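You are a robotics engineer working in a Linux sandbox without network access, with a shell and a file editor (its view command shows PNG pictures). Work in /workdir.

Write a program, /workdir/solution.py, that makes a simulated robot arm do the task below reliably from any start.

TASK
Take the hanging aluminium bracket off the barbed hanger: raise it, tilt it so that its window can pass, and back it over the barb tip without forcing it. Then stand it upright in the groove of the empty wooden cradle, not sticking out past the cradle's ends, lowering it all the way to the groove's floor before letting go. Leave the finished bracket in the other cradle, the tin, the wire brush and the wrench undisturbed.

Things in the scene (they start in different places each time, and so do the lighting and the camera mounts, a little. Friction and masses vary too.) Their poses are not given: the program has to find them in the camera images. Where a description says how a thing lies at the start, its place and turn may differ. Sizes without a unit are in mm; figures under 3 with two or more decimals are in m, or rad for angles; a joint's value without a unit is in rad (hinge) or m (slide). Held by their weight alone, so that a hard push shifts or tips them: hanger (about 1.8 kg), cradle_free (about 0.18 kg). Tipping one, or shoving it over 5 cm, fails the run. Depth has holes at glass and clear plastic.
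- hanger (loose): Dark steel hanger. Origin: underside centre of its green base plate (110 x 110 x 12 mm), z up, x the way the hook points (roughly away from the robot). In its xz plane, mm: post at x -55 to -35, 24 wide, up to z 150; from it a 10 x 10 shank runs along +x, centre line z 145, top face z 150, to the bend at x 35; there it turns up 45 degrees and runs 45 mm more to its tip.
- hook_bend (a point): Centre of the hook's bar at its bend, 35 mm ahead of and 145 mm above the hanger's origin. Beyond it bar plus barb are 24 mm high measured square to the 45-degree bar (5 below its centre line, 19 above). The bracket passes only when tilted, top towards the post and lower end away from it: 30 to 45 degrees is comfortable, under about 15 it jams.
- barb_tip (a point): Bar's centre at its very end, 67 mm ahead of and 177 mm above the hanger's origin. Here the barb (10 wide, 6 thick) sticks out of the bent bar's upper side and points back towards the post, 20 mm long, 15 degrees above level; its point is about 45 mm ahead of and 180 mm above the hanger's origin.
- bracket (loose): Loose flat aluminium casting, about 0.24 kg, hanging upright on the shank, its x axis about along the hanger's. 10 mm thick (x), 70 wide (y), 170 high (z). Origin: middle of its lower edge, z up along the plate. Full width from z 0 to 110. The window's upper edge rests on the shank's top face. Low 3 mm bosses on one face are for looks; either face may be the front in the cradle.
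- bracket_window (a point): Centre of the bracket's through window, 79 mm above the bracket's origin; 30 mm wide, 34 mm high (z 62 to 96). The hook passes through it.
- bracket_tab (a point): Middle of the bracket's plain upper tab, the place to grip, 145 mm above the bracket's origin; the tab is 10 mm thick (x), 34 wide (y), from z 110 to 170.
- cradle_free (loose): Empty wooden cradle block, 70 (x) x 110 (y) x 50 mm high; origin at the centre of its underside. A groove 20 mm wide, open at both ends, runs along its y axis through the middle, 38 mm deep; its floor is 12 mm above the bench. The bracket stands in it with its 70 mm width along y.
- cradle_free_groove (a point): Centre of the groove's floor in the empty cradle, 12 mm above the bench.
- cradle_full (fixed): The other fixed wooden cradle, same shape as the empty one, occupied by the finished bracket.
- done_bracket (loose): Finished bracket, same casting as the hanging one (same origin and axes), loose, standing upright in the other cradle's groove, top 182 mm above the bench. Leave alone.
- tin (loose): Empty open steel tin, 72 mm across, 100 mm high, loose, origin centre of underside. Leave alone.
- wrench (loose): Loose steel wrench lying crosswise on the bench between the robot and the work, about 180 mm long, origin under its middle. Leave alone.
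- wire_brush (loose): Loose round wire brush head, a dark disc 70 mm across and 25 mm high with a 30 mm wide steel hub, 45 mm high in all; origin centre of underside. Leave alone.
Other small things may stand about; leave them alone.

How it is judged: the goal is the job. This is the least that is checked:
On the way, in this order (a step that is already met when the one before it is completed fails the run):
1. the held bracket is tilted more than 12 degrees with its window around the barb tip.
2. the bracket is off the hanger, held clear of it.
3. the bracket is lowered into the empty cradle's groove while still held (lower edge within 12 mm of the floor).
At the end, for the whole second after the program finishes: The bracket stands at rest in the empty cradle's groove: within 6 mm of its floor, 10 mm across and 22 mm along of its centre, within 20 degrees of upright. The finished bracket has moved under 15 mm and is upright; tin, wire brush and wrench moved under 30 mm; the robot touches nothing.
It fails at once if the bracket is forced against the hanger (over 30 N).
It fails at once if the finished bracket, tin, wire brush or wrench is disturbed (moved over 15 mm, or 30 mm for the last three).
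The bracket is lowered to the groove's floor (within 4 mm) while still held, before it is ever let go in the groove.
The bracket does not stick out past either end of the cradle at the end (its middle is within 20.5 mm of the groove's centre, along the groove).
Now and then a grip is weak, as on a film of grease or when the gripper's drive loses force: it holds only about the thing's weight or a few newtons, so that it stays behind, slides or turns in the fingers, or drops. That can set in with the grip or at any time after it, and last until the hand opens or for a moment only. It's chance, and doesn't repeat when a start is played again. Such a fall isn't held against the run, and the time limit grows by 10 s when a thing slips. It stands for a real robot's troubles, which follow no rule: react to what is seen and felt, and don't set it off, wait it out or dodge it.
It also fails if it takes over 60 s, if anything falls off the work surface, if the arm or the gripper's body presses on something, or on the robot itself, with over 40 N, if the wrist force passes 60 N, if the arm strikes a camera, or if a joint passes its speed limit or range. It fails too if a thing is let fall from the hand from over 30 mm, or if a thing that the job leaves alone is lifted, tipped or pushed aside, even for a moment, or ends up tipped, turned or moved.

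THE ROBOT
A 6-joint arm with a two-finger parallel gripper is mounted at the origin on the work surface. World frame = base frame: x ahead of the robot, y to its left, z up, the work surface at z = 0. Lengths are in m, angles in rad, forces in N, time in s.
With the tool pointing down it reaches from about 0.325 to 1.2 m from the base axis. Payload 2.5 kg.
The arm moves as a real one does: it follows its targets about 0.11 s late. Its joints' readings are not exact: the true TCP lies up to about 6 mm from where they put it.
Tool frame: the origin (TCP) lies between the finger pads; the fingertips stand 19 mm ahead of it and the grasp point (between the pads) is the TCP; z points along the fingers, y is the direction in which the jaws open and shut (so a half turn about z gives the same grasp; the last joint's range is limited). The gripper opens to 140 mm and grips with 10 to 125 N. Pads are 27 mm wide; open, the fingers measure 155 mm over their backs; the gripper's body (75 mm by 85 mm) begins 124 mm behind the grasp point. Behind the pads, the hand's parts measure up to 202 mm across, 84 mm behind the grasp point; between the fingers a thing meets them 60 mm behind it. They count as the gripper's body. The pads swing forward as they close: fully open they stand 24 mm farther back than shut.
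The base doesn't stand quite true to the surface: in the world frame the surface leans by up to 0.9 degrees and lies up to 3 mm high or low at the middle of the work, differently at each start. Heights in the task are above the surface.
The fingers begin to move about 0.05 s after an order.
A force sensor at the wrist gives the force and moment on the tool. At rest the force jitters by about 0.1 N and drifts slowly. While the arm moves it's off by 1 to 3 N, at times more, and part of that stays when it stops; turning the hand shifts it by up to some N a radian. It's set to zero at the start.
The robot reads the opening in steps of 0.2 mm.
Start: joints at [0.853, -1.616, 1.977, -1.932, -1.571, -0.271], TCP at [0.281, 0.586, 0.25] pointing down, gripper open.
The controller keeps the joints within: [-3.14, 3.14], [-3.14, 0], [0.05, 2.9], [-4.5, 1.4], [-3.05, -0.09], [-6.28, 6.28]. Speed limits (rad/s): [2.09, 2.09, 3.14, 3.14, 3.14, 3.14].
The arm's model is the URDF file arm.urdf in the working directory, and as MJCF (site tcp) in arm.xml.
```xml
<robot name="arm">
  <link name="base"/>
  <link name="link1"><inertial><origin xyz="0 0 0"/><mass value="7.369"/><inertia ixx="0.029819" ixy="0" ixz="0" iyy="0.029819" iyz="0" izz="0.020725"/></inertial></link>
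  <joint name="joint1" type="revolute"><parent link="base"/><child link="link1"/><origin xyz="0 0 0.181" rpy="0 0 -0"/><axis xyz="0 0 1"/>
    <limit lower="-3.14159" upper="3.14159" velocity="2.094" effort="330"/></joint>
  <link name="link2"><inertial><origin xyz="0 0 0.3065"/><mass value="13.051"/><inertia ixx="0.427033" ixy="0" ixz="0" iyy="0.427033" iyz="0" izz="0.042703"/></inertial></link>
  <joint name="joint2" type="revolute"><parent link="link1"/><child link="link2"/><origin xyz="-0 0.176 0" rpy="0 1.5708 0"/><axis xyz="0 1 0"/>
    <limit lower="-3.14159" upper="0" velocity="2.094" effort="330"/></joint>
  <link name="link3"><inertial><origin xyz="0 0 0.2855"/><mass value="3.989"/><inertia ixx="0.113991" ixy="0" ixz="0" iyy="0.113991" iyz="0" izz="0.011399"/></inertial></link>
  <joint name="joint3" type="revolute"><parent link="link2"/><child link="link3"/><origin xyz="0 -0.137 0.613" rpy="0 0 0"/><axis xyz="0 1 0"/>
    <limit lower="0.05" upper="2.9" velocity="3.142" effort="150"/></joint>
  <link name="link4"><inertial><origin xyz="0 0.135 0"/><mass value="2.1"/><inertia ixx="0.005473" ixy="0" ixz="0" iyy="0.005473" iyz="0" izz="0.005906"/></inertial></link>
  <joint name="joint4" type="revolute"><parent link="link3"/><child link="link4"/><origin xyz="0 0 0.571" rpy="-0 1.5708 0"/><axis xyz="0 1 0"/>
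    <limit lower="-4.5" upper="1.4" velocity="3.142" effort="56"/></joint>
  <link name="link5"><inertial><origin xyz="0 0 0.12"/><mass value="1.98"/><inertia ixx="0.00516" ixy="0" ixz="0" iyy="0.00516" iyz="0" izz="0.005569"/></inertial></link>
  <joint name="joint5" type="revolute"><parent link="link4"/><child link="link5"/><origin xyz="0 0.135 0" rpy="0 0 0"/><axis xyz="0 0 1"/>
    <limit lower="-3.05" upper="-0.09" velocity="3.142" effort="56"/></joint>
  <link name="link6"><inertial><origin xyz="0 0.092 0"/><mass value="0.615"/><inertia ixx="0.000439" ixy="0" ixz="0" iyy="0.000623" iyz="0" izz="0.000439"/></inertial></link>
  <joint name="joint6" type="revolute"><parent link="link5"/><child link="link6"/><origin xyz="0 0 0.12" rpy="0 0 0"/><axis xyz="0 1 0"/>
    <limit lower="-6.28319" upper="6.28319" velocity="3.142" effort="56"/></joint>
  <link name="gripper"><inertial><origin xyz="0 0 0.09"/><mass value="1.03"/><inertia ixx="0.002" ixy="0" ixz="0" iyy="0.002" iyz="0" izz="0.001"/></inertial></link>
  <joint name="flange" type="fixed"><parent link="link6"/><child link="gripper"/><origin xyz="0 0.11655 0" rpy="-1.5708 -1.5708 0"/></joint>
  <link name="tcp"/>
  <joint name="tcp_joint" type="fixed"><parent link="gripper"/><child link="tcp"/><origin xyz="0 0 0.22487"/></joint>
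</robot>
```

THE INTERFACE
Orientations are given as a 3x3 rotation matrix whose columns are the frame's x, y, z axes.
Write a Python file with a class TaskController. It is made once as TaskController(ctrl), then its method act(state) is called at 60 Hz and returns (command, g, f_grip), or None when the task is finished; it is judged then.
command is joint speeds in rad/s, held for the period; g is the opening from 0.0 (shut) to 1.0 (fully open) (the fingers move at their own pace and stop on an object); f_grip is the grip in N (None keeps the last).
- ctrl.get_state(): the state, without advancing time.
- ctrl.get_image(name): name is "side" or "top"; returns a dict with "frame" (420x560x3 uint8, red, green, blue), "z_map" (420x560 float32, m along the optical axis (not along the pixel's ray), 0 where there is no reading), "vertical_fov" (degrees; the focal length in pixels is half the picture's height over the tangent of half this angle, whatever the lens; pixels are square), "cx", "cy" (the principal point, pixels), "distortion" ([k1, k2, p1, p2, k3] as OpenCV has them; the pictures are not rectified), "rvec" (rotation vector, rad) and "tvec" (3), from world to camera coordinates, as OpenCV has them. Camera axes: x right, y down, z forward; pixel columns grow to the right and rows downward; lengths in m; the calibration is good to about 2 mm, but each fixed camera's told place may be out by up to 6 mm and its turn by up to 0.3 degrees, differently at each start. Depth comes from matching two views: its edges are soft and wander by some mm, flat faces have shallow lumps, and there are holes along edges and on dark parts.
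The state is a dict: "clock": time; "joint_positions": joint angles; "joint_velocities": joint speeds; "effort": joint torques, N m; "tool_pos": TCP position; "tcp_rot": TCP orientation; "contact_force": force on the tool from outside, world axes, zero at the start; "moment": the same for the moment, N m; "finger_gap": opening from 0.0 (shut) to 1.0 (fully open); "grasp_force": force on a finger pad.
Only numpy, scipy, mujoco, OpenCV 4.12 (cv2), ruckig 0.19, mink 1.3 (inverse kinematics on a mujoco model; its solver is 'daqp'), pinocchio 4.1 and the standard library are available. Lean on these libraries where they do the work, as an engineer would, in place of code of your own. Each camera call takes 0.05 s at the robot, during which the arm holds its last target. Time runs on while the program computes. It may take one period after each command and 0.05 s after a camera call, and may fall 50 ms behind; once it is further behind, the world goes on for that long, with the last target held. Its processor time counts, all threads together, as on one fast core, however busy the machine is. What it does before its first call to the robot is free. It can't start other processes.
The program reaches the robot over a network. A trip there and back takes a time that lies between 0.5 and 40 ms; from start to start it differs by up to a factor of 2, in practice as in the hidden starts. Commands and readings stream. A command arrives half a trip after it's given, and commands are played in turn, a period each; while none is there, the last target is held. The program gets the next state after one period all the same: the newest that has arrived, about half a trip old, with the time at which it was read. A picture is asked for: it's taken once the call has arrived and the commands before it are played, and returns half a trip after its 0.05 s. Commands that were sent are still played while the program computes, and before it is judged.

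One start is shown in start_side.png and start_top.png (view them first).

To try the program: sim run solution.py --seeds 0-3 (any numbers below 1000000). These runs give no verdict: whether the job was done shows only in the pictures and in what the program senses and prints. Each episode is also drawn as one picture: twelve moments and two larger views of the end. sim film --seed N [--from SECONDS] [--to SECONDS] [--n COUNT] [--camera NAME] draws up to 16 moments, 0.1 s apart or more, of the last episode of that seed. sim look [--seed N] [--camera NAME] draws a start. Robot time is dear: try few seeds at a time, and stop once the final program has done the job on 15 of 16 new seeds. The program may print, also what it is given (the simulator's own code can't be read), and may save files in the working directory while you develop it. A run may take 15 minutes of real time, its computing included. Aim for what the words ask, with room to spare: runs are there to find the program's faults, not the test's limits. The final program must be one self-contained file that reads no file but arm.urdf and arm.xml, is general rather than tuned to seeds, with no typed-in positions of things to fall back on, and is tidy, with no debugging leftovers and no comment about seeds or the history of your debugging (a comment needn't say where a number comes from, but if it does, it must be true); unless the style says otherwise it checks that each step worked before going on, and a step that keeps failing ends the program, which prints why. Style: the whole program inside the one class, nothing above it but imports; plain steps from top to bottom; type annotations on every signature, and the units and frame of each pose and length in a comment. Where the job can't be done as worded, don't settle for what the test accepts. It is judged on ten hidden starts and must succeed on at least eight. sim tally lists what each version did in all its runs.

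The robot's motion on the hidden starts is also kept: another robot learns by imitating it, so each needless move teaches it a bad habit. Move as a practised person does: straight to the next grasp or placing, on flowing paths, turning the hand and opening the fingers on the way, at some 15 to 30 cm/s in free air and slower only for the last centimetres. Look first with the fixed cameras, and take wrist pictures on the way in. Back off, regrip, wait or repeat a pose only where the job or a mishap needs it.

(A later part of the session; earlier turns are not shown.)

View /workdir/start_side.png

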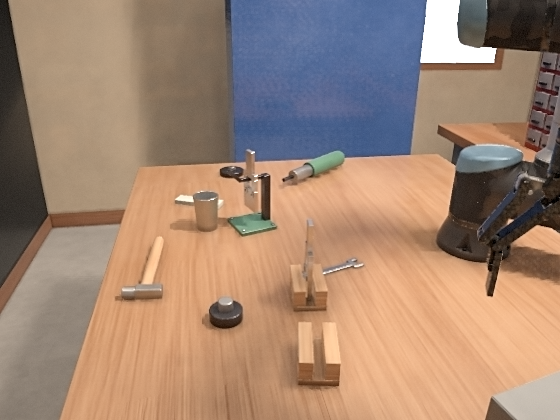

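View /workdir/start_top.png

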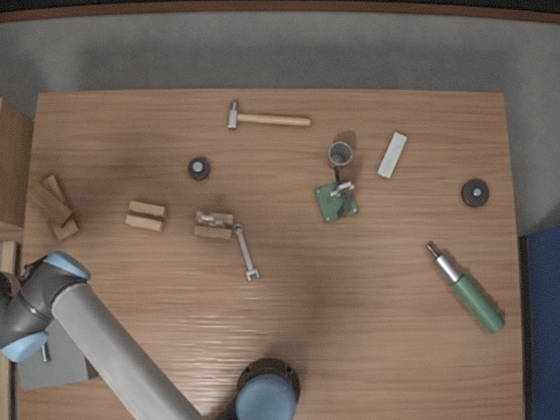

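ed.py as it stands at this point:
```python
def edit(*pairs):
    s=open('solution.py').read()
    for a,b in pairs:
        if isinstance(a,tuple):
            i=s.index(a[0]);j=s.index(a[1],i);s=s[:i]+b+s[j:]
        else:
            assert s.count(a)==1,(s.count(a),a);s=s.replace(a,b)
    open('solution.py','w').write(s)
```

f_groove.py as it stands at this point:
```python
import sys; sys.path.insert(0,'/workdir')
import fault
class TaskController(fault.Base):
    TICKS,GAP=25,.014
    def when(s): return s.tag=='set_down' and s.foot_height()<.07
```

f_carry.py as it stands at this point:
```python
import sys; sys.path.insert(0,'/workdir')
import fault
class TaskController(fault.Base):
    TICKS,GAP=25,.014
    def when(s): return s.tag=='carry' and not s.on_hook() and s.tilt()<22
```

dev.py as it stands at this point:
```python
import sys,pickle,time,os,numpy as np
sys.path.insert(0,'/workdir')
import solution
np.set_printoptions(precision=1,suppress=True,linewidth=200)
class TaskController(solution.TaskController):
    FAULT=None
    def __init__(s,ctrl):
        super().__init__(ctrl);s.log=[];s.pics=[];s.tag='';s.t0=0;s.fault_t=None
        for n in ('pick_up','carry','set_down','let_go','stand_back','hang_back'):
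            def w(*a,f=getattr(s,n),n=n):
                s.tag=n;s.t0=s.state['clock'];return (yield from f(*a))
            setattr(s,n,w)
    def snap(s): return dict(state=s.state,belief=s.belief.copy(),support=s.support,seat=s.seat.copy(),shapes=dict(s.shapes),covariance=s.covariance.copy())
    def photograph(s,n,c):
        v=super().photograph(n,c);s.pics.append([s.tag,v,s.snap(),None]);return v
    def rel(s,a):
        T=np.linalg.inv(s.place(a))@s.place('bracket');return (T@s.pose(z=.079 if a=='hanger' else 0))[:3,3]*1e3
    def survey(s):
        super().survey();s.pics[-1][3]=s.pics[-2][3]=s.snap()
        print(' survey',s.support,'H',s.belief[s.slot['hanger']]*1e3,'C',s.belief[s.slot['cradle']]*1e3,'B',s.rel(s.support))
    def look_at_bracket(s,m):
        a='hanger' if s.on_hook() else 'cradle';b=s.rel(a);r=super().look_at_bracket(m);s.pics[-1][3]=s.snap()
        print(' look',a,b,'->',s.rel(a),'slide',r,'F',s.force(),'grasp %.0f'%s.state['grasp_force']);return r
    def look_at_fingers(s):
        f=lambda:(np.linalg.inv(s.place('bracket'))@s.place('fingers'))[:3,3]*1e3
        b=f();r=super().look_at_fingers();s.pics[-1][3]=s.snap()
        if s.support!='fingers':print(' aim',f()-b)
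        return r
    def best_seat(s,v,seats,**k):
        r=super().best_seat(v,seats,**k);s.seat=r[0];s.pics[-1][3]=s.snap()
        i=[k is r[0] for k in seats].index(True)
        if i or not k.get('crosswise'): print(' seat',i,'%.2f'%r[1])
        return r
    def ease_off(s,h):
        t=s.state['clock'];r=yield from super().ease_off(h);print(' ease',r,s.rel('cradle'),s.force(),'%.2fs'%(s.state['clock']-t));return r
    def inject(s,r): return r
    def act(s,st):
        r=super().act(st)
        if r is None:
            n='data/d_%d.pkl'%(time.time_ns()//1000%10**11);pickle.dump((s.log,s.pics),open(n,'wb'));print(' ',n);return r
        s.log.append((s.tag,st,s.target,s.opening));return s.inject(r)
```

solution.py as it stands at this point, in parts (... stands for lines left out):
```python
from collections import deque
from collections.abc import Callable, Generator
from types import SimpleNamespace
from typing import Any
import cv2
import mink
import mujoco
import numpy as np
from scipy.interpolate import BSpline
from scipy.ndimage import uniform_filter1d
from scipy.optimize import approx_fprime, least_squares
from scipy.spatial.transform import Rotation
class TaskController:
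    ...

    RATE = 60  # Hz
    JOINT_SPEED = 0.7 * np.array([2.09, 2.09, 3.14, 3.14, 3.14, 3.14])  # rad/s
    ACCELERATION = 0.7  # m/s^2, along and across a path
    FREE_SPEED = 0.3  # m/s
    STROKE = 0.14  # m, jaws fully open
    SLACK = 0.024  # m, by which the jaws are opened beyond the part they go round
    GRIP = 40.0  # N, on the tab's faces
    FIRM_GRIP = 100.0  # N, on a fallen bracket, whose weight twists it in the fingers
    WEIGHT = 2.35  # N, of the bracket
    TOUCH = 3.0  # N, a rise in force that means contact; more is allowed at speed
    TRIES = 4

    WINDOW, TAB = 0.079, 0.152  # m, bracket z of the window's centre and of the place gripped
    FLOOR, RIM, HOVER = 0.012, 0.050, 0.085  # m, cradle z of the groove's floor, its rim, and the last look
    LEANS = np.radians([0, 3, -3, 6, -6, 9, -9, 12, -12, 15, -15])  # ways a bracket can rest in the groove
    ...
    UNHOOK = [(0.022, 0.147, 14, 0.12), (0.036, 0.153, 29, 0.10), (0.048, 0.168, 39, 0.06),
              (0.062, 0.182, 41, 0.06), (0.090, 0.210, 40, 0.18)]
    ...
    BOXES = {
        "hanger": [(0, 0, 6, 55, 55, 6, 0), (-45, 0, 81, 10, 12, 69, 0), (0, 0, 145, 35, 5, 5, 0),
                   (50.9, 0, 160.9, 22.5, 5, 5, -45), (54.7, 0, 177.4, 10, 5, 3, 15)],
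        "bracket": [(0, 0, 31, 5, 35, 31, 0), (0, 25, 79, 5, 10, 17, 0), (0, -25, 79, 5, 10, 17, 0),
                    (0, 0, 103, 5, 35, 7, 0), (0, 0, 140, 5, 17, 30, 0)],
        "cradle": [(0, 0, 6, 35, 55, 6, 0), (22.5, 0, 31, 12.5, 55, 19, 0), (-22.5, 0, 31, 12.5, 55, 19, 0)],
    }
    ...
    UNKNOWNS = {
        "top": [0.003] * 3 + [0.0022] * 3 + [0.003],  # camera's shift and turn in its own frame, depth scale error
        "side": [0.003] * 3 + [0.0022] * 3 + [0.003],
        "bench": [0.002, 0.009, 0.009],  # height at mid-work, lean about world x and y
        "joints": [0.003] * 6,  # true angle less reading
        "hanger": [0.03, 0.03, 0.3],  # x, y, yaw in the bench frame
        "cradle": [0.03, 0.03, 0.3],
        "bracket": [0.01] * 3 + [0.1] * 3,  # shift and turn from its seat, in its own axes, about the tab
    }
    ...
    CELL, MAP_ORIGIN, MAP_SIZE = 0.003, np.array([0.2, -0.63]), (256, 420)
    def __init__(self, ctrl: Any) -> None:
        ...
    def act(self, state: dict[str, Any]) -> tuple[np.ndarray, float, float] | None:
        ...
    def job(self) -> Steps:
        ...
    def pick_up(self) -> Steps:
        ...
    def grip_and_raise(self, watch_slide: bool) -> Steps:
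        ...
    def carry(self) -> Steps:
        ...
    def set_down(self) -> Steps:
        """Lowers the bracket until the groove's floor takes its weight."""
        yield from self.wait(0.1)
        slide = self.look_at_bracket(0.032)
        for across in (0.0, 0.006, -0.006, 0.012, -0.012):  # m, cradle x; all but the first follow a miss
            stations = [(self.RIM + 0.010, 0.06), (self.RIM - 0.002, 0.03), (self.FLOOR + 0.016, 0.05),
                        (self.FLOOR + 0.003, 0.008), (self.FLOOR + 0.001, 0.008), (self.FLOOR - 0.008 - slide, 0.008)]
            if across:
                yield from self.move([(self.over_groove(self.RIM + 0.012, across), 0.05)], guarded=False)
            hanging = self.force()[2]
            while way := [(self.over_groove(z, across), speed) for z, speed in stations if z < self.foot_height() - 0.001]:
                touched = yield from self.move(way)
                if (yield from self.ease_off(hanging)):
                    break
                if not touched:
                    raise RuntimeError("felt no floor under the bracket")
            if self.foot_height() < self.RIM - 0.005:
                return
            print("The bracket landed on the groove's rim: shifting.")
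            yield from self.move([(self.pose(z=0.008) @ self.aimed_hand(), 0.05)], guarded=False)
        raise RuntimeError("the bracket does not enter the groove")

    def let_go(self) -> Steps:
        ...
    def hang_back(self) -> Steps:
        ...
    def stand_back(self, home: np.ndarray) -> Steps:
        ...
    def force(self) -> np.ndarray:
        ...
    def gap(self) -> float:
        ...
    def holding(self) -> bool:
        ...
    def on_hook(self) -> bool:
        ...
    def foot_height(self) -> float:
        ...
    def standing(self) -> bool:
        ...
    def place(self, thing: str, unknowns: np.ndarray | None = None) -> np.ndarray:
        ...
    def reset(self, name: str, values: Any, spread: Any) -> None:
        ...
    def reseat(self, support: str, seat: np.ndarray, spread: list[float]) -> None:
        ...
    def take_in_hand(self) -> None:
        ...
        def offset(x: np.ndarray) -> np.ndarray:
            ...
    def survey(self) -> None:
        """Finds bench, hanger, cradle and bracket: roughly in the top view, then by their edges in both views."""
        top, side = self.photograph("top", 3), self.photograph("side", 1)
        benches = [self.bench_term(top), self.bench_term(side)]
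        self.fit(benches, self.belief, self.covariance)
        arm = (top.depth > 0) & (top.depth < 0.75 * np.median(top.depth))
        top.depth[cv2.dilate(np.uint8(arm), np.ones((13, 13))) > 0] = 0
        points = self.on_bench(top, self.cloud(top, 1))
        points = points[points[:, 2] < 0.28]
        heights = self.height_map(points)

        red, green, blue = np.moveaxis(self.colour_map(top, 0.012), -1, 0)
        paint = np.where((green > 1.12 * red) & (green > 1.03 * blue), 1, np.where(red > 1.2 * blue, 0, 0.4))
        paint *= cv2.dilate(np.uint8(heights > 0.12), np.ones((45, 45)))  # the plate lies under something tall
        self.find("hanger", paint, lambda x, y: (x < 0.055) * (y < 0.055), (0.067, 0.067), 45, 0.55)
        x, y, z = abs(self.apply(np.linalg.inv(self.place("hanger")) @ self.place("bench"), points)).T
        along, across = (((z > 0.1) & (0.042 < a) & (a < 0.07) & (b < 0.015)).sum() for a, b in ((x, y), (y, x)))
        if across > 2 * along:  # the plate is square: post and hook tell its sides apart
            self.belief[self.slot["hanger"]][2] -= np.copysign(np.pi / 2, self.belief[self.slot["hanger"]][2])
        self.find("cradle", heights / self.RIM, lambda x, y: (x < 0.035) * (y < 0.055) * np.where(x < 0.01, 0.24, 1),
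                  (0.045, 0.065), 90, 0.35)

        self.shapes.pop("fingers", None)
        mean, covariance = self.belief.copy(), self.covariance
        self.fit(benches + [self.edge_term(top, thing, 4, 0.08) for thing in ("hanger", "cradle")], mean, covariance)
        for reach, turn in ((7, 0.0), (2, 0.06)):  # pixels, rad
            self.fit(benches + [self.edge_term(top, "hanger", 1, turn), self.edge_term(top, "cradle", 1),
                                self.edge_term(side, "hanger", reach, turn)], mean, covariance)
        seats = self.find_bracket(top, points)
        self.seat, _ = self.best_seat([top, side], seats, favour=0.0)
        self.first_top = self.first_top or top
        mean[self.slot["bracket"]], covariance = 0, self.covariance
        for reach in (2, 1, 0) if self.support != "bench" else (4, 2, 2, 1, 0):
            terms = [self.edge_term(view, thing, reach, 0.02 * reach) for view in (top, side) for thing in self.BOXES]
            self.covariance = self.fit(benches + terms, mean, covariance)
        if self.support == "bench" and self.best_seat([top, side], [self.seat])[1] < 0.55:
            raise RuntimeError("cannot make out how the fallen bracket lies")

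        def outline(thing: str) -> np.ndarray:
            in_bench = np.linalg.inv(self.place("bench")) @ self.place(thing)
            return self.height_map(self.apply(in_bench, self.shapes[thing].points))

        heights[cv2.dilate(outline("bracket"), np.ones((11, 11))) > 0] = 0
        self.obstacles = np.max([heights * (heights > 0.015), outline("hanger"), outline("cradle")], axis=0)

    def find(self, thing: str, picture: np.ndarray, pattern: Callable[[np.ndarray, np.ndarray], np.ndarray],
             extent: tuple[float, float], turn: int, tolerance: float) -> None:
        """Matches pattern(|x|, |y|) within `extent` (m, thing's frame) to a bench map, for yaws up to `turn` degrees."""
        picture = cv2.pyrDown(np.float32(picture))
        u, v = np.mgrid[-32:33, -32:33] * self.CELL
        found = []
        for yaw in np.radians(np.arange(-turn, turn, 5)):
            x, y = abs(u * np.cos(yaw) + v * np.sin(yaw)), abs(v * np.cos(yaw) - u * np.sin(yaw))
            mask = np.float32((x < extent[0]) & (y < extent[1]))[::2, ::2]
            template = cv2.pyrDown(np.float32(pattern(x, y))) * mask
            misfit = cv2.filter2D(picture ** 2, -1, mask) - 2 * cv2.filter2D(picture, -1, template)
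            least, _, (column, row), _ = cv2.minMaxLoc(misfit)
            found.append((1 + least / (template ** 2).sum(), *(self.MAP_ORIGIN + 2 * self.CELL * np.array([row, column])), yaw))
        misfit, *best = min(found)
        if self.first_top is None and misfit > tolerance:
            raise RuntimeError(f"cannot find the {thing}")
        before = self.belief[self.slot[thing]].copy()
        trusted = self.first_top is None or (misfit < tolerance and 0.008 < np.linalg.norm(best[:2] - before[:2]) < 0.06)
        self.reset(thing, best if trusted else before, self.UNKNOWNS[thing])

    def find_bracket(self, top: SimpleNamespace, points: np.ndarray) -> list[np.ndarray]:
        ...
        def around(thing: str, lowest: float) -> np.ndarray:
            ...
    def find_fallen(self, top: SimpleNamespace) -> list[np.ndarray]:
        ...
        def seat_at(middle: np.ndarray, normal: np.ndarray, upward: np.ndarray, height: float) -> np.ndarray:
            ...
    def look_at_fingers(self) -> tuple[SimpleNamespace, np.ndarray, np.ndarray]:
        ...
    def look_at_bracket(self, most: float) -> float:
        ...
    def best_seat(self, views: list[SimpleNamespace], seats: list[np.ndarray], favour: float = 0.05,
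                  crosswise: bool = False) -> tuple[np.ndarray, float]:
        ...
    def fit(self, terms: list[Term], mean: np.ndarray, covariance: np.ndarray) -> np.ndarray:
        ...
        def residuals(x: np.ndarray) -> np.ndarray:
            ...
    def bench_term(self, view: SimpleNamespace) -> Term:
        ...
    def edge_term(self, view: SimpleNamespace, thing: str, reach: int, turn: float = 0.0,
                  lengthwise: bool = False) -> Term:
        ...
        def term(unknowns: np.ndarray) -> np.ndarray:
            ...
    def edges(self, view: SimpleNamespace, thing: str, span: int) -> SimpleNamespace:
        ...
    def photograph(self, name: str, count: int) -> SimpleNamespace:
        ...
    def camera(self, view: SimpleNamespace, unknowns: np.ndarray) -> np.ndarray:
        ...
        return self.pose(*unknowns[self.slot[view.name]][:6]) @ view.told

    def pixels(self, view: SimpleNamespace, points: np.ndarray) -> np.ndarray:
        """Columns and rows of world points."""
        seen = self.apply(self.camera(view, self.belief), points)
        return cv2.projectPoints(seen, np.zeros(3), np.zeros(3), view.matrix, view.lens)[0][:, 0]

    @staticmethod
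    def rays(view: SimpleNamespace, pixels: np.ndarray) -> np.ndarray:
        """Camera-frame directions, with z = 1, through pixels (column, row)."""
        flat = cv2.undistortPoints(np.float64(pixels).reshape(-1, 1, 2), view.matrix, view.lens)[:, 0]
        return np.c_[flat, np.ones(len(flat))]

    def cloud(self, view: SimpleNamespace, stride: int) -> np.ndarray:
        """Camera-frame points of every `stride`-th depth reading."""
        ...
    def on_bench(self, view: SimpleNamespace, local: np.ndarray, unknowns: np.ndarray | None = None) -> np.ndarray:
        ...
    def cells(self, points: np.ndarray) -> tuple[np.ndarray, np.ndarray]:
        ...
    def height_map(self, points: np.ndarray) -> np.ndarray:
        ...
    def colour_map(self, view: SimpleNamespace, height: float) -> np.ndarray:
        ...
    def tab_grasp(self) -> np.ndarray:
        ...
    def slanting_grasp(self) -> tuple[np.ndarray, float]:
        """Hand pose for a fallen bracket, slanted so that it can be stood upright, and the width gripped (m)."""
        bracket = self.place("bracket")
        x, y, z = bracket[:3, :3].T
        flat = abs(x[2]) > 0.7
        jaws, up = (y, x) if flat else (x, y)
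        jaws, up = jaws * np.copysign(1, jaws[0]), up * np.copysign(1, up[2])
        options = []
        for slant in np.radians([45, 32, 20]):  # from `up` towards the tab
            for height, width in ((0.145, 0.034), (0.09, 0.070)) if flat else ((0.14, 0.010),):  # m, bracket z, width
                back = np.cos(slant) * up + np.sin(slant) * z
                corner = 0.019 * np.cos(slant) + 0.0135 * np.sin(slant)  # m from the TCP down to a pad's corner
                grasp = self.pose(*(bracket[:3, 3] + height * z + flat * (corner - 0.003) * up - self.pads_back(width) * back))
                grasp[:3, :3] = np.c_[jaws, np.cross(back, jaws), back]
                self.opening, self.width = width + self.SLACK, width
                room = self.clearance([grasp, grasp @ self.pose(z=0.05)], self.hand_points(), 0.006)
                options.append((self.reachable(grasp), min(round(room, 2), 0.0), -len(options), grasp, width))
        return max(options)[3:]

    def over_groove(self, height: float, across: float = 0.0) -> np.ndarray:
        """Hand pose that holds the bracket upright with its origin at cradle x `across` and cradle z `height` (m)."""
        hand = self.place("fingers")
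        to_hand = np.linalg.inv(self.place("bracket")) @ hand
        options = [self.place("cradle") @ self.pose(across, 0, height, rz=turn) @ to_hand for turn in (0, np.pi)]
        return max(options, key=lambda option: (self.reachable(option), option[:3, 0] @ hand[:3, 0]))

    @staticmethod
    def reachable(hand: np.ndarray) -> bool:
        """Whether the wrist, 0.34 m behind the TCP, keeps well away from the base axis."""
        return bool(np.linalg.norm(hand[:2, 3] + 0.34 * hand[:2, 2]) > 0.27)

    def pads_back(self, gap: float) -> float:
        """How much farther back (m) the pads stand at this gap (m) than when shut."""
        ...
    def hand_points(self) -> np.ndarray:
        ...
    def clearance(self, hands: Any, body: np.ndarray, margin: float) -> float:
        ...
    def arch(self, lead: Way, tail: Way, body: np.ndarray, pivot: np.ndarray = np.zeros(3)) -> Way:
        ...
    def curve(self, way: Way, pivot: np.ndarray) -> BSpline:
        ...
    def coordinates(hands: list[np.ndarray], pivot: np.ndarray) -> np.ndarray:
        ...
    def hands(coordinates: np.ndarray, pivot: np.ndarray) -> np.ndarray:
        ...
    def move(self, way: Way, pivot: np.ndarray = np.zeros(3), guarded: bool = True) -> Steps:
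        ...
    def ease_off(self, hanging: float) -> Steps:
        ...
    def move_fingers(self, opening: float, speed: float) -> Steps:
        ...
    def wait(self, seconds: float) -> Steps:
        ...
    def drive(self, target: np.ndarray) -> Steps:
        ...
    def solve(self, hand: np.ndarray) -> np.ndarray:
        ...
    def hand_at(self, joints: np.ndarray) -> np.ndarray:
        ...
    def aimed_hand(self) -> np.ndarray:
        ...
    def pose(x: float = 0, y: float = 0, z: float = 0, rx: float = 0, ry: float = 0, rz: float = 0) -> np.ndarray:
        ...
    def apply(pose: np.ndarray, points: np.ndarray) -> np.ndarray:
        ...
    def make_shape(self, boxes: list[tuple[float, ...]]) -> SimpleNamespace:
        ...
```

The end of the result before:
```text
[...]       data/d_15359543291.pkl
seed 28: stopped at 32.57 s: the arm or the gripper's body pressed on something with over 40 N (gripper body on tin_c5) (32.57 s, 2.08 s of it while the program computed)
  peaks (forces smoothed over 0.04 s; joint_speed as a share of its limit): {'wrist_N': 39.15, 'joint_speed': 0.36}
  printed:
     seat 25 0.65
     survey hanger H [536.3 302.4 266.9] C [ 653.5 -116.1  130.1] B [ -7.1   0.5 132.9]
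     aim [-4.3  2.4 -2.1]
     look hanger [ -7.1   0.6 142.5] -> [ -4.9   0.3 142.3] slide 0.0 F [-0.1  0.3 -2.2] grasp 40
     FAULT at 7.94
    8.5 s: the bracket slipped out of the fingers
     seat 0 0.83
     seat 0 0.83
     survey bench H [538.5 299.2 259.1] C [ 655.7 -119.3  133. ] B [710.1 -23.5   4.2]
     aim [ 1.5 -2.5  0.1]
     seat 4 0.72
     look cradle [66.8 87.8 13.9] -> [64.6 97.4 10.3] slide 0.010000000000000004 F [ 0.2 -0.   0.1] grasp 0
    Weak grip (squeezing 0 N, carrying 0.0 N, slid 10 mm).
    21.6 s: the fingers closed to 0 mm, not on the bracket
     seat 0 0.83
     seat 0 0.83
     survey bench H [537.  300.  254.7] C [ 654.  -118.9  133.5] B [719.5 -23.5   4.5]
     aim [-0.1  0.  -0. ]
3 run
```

```bash
cd /workdir; sim film --seed 28 --from 15 --to 32.5 --n 12 --camera side
```

```bash
cd /workdir; cp $(ls -t pics/film_*_28.png | head -1) b.png
```

View /workdir/b.png

```text
picture: /workdir/pics/part_1_28.png
```

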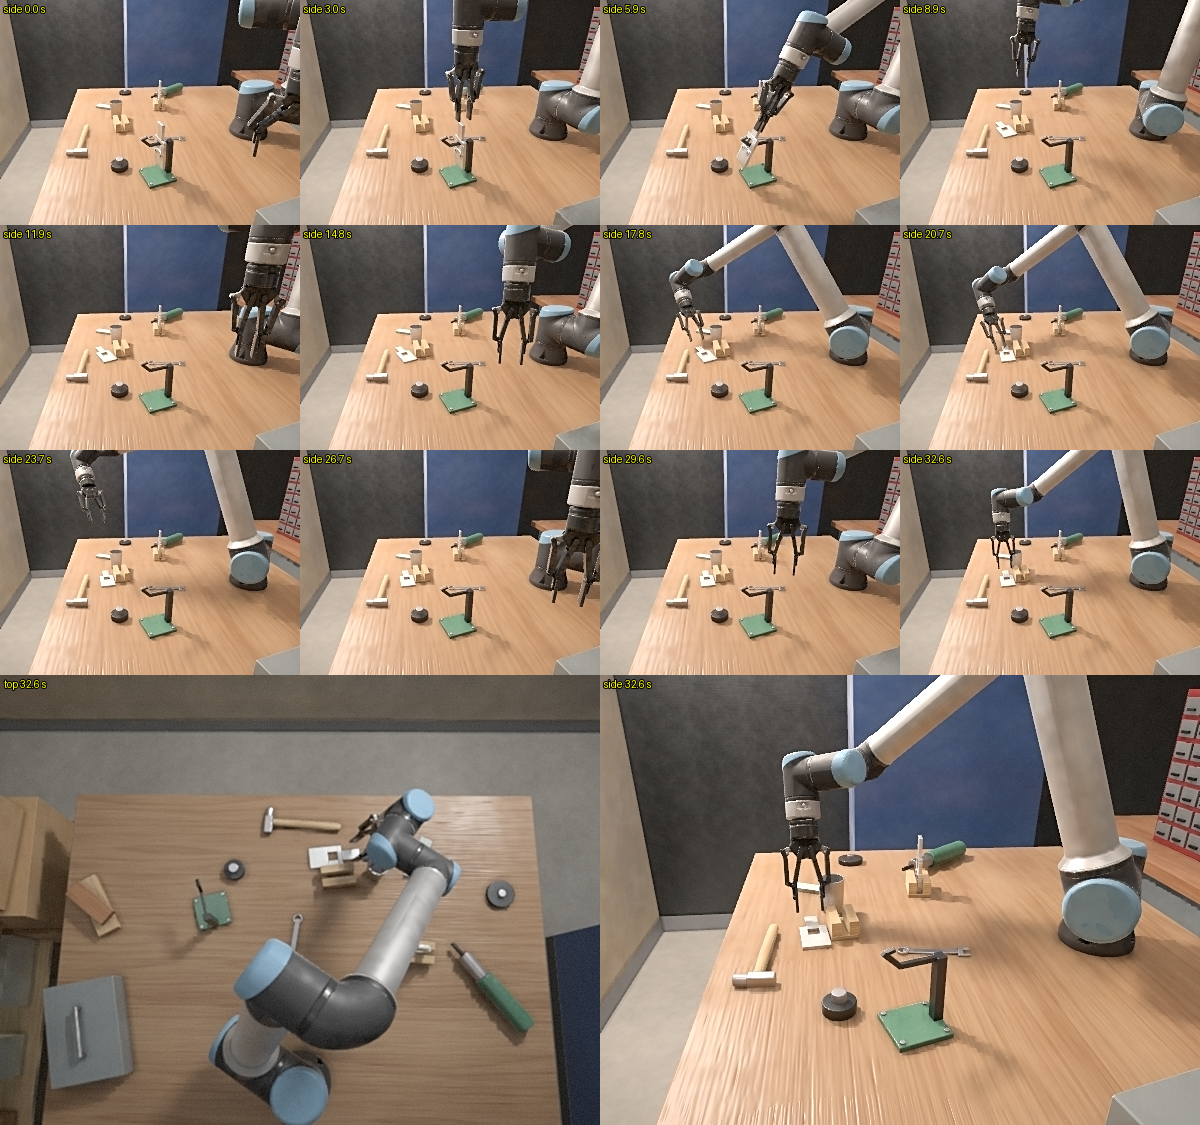

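```bash
cd /workdir; cat > v9.py <<'E'
import pickle,cv2,numpy as np,solution
from multiprocessing import Pool
class C:
    def __init__(s,d): s.d=d;s.i=0
    def get_image(s,n): s.i+=1;return s.d[n][s.i%len(s.d[n])]
def f(k):
    t=solution.TaskController(C(pickle.load(open(f'data/s{k}.pkl','rb'))));t.survey();return t.obstacles
S=list(range(8))+list(range(13,45));O=Pool(4).map(f,S)
for k,o in zip(S,O):
    n,lab,st,ce=cv2.connectedComponentsWithStats(cv2.dilate(np.uint8(o>.058),np.ones((5,5))))
    print(k,[(int(st[i,4]),int(1e3*o[lab==i].max())) for i in range(1,n) if st[i,4]>60],end=' | ')
cv2.imwrite('b.png',cv2.resize(np.vstack([np.hstack([cv2.applyColorMap(np.uint8(np.clip(o[190:30:-1,370:50:-1]*1200,0,255)),cv2.COLORMAP_TURBO) for o in O[i:i+3]]) for i in (8,11,14,17)]),None,fx=2,fy=2,interpolation=0))
E
export OMP_NUM_THREADS=1 OPENBLAS_NUM_THREADS=1; python v9.py
```

View /workdir/b.png

```text
0 [(454, 64), (764, 182), (552, 165), (123, 66), (379, 79)] | 1 [(424, 64), (447, 169), (780, 182), (188, 66), (401, 82)] | 2 [(343, 66), (863, 182), (583, 165), (191, 76), (417, 82)] | 3 [(407, 65), (962, 182), (469, 169), (170, 76), (352, 82)] | 4 [(629, 69), (903, 182), (88, 83), (535, 168), (602, 84)] | 5 [(440, 67), (644, 182), (613, 171), (167, 68), (353, 77)] | 6 [(495, 66), (832, 182), (503, 171), (173, 69), (412, 79)] | 7 [(436, 67), (90, 58), (848, 182), (490, 162), (184, 73), (342, 85)] | 13 [(471, 65), (724, 182), (109, 60), (563, 169), (151, 70), (443, 87)] | 14 [(578, 66), (511, 167), (721, 182), (211, 74), (415, 83)] | 15 [(591, 68), (722, 182), (468, 168), (191, 68), (360, 81)] | 16 [(499, 66), (499, 173), (804, 182), (154, 71), (363, 82)] | 17 [(537, 66), (407, 156), (1004, 182), (654, 80)] | 18 [(543, 66), (753, 182), (529, 169), (578, 81)] | 19 [(486, 65), (503, 171), (672, 182), (162, 72), (338, 78)] | 20 [(460, 69), (852, 182), (582, 171), (578, 85)] | 21 [(427, 64), (90, 58), (861, 182), (526, 171), (594, 82)] | 22 [(567, 63), (695, 182), (607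, 172), (638, 82)] | 23 [(561, 68), (878, 182), (459, 167), (217, 76), (382, 80)] | 24 [(606, 67), (796, 182), (117, 64), (528, 174), (554, 84)] | 25 [(460, 69), (971, 182), (487, 163), (372, 83)] | 26 [(410, 64), (469, 169), (643, 182), (126, 67), (412, 80)] | 27 [(62, 91), (437, 66), (140, 60), (871, 182), (563, 171), (629, 85)] | 28 [(423, 64), (591, 168), (796, 182), (94, 78), (574, 79)] | 29 [(572, 68), (83, 58), (967, 182), (694, 172), (335, 82)] | 30 [(440, 67), (669, 182), (68, 60), (487, 173), (187, 74), (418, 88)] | 31 [(75, 95), (86, 60), (96, 60), (687, 182), (532, 166), (106, 95), (189, 76), (398, 78)] | 32 [(517, 65), (786, 182), (77, 90), (194, 75), (623, 174), (366, 80)] | 33 [(656, 68), (926, 182), (507, 168), (156, 75), (362, 83)] | 34 [(442, 65), (814, 182), (551, 167), (112, 66), (364, 77)] | 35 [(484, 65), (846, 182), (86, 101), (644, 171), (672, 80)] | 36 [(435, 70), (580, 173), (704, 182), (646, 84)] | 37 [(535, 68), (801, 182), (500, 169), (91, 97), (194, 75), (428, 83)] | 38 [(511, 67), (718, 182), (559, 168), (162, 68), (381, 81)] | 39 [(420, 66), (534, 169), (677, 182), (584, 84)] | 40 [(561, 69), (871, 182), (90, 61), (482, 172), (171, 67), (379, 77)] | 41 [(546, 65), (718, 182), (541, 172), (168, 67), (423, 84)] | 42 [(517, 68), (69, 58), (528, 174), (816, 182), (137, 66), (382, 81)] | 43 [(513, 67), (698, 182), (570, 177), (197, 72), (354, 81)] | 44 [(355, 63), (919, 182), (568, 172), (547, 80)] |
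```

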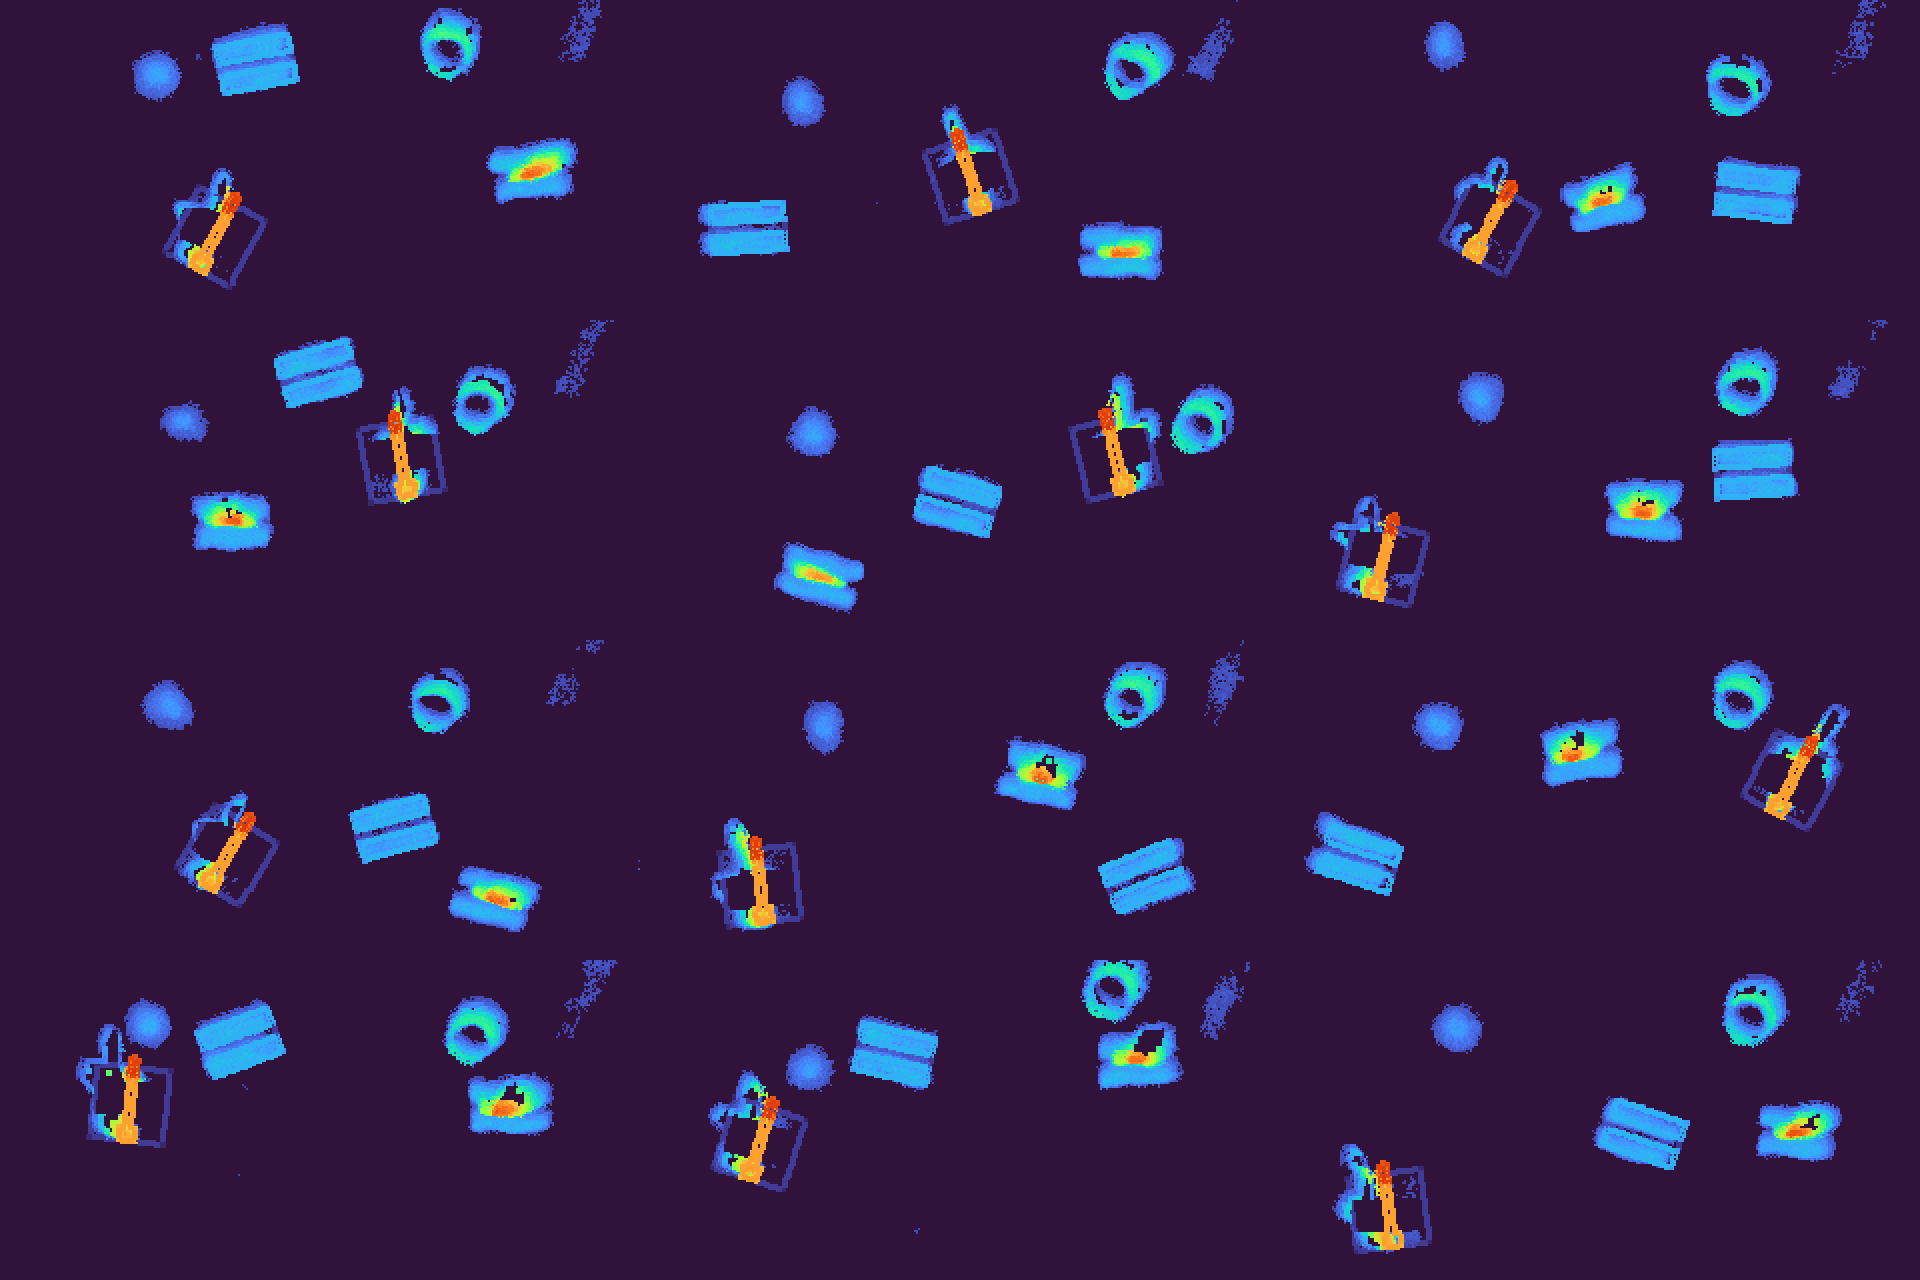

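```bash
cd /workdir; python - <<'E'
from ed import edit
edit((("        def outline(thing","    def find(self"),'''    def map_obstacles(self, heights: np.ndarray) -> None:
        """Maps what is in the way (m): hanger and cradle by their shapes, the rest from the measured `heights`."""
        outlines = {thing: self.height_map(self.apply(np.linalg.inv(self.place("bench")) @ self.place(thing), shape.points))
                    for thing, shape in self.shapes.items()}
        known = cv2.dilate(np.uint8(np.max(list(outlines.values()), axis=0) > 0), np.ones((9, 9))) > 0
        others = np.where(known | (heights < 0.02), 0, np.minimum(1.4 * heights, 0.19))  # soft depth lowers thin things
        self.obstacles = cv2.dilate(np.max([others, outlines["hanger"], outlines["cradle"]], axis=0), np.ones((3, 3)))

'''),
("""            raise RuntimeError("cannot make out how the fallen bracket lies")
""","""            raise RuntimeError("cannot make out how the fallen bracket lies")
        self.map_obstacles(heights)
"""),
(("        options = []\n        for slant","    @staticmethod\n    def reachable"),'''        for slant in np.radians([45, 32, 20]):  # from `up` towards the tab
            for height, width in ((0.145, 0.034), (0.09, 0.070)) if flat else ((0.14, 0.010),):  # m, bracket z, width
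                back = np.cos(slant) * up + np.sin(slant) * z
                corner = 0.019 * np.cos(slant) + 0.0135 * np.sin(slant)  # m from the TCP down to a pad's corner
                grasp = self.pose(*(bracket[:3, 3] + height * z + flat * (corner - 0.003) * up - self.pads_back(width) * back))
                grasp[:3, :3] = np.c_[jaws, np.cross(back, jaws), back]
                self.opening, self.width = width + self.SLACK, width
                way_in = [grasp @ self.pose(z=distance) for distance in np.linspace(0, 0.06, 5)]
                if self.reachable(grasp) and self.clearance(way_in, self.hand_points(), 0.003) > -0.008:
                    return grasp, width
        raise RuntimeError("there is no room to grip the fallen bracket")

    def over_groove(self, height: float, across: float = 0.0) -> np.ndarray:
        """Hand pose that holds the bracket upright with its origin at cradle x `across` and cradle z `height` (m)."""
        hand = self.place("fingers")
        to_hand = np.linalg.inv(self.place("bracket")) @ hand
        seated = [self.place("cradle") @ self.pose(across, 0, self.FLOOR, rz=turn) @ to_hand for turn in (0, np.pi)]
        best = max(seated, key=lambda option: (
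            self.reachable(option), self.clearance([option], self.hand_points(), 0.003) > 0, option[:3, 0] @ hand[:3, 0]))
        return self.pose(*(height - self.FLOOR) * self.place("cradle")[:3, 2]) @ best

'''),
("""            if self.foot_height() < self.RIM - 0.005:
                return""","""            if self.foot_height() > self.FLOOR + 0.02:  # stopped early: by the rim, or because it slid down
                slide += self.look_at_bracket(self.OVERLAP - slide)
            if self.foot_height() < self.RIM - 0.005:
                return"""),
("look_at_bracket(0.032)","look_at_bracket(self.OVERLAP)"),
("    GRIP = 40.0 ","    OVERLAP = 0.036  # m, the farthest the tab can slide and stay between the pads\n    GRIP = 40.0 "),
("(self.FLOOR + 0.016, 0.05)","(self.FLOOR + 0.016, 0.04)"),
)
s=open('dev.py').read()
s=s.replace("s.tag=n;s.t0","s.dump() if n=='stand_back' else 0;s.tag=n;s.t0").replace("    def inject","    def dump(s):\n        s.name=getattr(s,'name','data/d_%d.pkl'%(time.time_ns()//1000%10**11));pickle.dump((s.log,s.pics),open(s.name,'wb'));print(' ',s.name)\n    def inject")
s=s.replace("n='data/d_%d.pkl'%(time.time_ns()//1000%10**11);pickle.dump((s.log,s.pics),open(n,'wb'));print(' ',n);return r","s.dump();return r")
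open('dev.py','w').write(s)
E
sed -n '/def map_obstacles/,/def find(/p' solution.py | head -3
(sim run f_groove.py --seeds 25; sim run f_carry.py --seeds 28,30,32,33) | grep -v "drawn\|seat"
```

```text
    def map_obstacles(self, heights: np.ndarray) -> None:
        """Maps what is in the way (m): hanger and cradle by their shapes, the rest from the measured `heights`."""
        outlines = {thing: self.height_map(self.apply(np.linalg.inv(self.place("bench")) @ self.place(thing), shape.points))
seed 25: ran (30.14 s, 1.27 s of it while the program computed)
  peaks (forces smoothed over 0.04 s; joint_speed as a share of its limit): {'wrist_N': 4.8, 'joint_speed': 0.37}
  printed:
     survey hanger H [ 530.8 -157.4 -139.6] C [643.8 -44.2 207.7] B [  5.9   0.7 133. ]
     aim [-3.5 -0.3  1. ]
     look hanger [  5.7   0.7 142.6] -> [  5.6   0.7 142.5] slide 0.0 F [-0.4  0.3 -2.3] grasp 39
     look cradle [-0.4  0.3 84.8] -> [ 1.5 -0.4 85. ] slide 0.0 F [-0.4  0.1 -2.7] grasp 39
     FAULT at 10.22
     ease True [-0.   0.  47.6] [-0.4  0.2  0.4] 0.40s
     look cradle [-0.   0.  47.6] -> [ 0.  -0.1 19.7] slide 0.028000000000000004 F [-0.4  0.2  0.4] grasp 0
    12.3 s: the bracket is not seen standing upright in the groove
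      data/d_15504249647.pkl
     survey cradle H [ 534.3 -160.6 -133.1] C [646.7 -46.9 208.2] B [ 2.6 -2.4 12.7]
     aim [-0.2  0.3 -0.2]
     look cradle [ 2.  -2.2 22.1] -> [ 2.8 -3.2 22.4] slide 0.0 F [-0.4  0.1 -2.5] grasp 39
     look cradle [-0.5  0.3 84.9] -> [-0.3  0.5 84.8] slide 0.0 F [-0.1  0.3 -2.7] grasp 39
     ease True [-0.2  0.2 12.2] [-0.2  0.5  0.4] 0.37s
    28.7 s: the bracket stands in the cradle.
      data/d_15504249647.pkl
1 run
seed 28: ran (21.19 s, 2.97 s of it while the program computed)
  peaks (forces smoothed over 0.04 s; joint_speed as a share of its limit): {'wrist_N': 3.81, 'joint_speed': 0.32}
  printed:
     survey hanger H [536.3 302.4 266.9] C [ 653.5 -116.1  130.1] B [ -7.1   0.5 132.9]
     aim [-4.3  2.2 -2.1]
     look hanger [ -7.1   0.6 142.5] -> [ -5.    0.2 142.4] slide 0.0 F [-0.   0.4 -2.2] grasp 40
     FAULT at 8.01
    8.5 s: the bracket slipped out of the fingers
      data/d_15537137284.pkl
     survey bench H [538.5 299.4 258.8] C [ 655.8 -119.3  127.9] B [728.4 -24.    4.4]
    12.8 s: there is no room to grip the fallen bracket
      data/d_15537137284.pkl
     survey bench H [538.4 299.2 257. ] C [ 655.7 -119.4  128.4] B [728.4 -24.2   4.4]
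    15.8 s: there is no room to grip the fallen bracket
      data/d_15537137284.pkl
     survey bench H [538.5 299.1 260.2] C [ 655.8 -119.6  128.3] B [728.3 -24.3   4.4]
    18.9 s: there is no room to grip the fallen bracket
    Giving up after 4 tries.
      data/d_15537137284.pkl
seed 30: ran (30.22 s, 1.43 s of it while the program computed)
  peaks (forces smoothed over 0.04 s; joint_speed as a share of its limit): {'wrist_N': 35.5, 'joint_speed': 0.63}
  printed:
     survey hanger H [ 411.2 -166.   270.9] C [ 395.5  352.1 -309.8] B [  0.9   1.5 133. ]
     aim [-0.  -2.   2.8]
     look hanger [  1.    1.6 142.6] -> [  4.    0.8 142.7] slide 0.0 F [-0.2  0.1 -1.9] grasp 40
     FAULT at 9.63
    10.2 s: the bracket slipped out of the fingers
      data/d_15539388844.pkl
     survey bench H [ 409.8 -167.7  260.1] C [ 394.6  350.4 -310.5] B [479.  130.3   4.4]
     aim [-0.2  0.4 -0.7]
     look cradle [ 149.  -183.4   14.7] -> [ 147.4 -183.8   18.2] slide 0.0 F [ 4.6  0.3 24.1] grasp 11
    Weak grip (squeezing 6 N, carrying -24.4 N, slid 0 mm).
     look cradle [ 147.6 -183.5   13.4] -> [ 147.1 -183.4   12.2] slide 0.0 F [-0.2 -0.3 -2. ] grasp 101
     look cradle [-0.3 -0.4 84.7] -> [-2.7 -0.6 82.3] slide 0.0 F [-0.4 -0.6 -2.8] grasp 101
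     ease True [-0.  -0.  14.2] [-0.4  0.3  0.1] 0.23s
    28.8 s: the bracket stands in the cradle.
      data/d_15539388844.pkl
seed 32: ran (27.21 s, 1.39 s of it while the program computed)
  peaks (forces smoothed over 0.04 s; joint_speed as a share of its limit): {'wrist_N': 12.8, 'joint_speed': 0.58}
  printed:
     survey hanger H [531.6 336.4 -27.2] C [ 462.8 -217.6  136.2] B [  0.9  -0.5 133. ]
     aim [-3.5  0.1 -0.6]
     look hanger [  0.9  -0.5 142.5] -> [  1.8  -0.9 142.4] slide 0.0 F [-0.1 -0.2 -2.8] grasp 39
     FAULT at 8.11
    8.6 s: the bracket slipped out of the fingers
      data/d_15539236077.pkl
     survey bench H [533.4 334.9 -23.3] C [ 464.8 -219.1  136.8] B [561.3  73.2   5.3]
     aim [0.  0.4 0.3]
     look cradle [135.4 276.4  14.4] -> [135.8 276.4  12.6] slide 0.0 F [ 0.2 -0.1 -2.6] grasp 98
     look cradle [-0.1  0.3 85. ] -> [-0.9 -1.5 75.2] slide 0.012 F [-0.3  0.  -3.2] grasp 99
     ease True [0.  0.  9.1] [-0.7  0.2 -0.2] 0.28s
    25.9 s: the bracket stands in the cradle.
      data/d_15539236077.pkl
seed 33: ran (22.22 s, 2.98 s of it while the program computed)
  peaks (forces smoothed over 0.04 s; joint_speed as a share of its limit): {'wrist_N': 3.43, 'joint_speed': 0.34}
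  printed:
     survey hanger H [ 535.4 -244.6  -72.5] C [578.1  19.5  30.4] B [ -0.1  -0.1 133. ]
     aim [-1.3 -1.3  2.1]
     look hanger [ -0.3  -0.1 142.6] -> [ -0.   -0.1 142.7] slide 0.0 F [-0.5 -0.2 -2.2] grasp 39
     FAULT at 9.41
    9.9 s: the bracket slipped out of the fingers
      data/d_15539779949.pkl
    13.9 s: cannot make out how the fallen bracket lies
      data/d_15539779949.pkl
    16.9 s: cannot make out how the fallen bracket lies
      data/d_15539779949.pkl
     survey bench H [ 536.4 -243.4  -81.4] C [577.5  33.3  85.9] B [618.  -64.3  41.6]
    20.0 s: there is no room to grip the fallen bracket
    Giving up after 4 tries.
      data/d_15539779949.pkl
4 run
```

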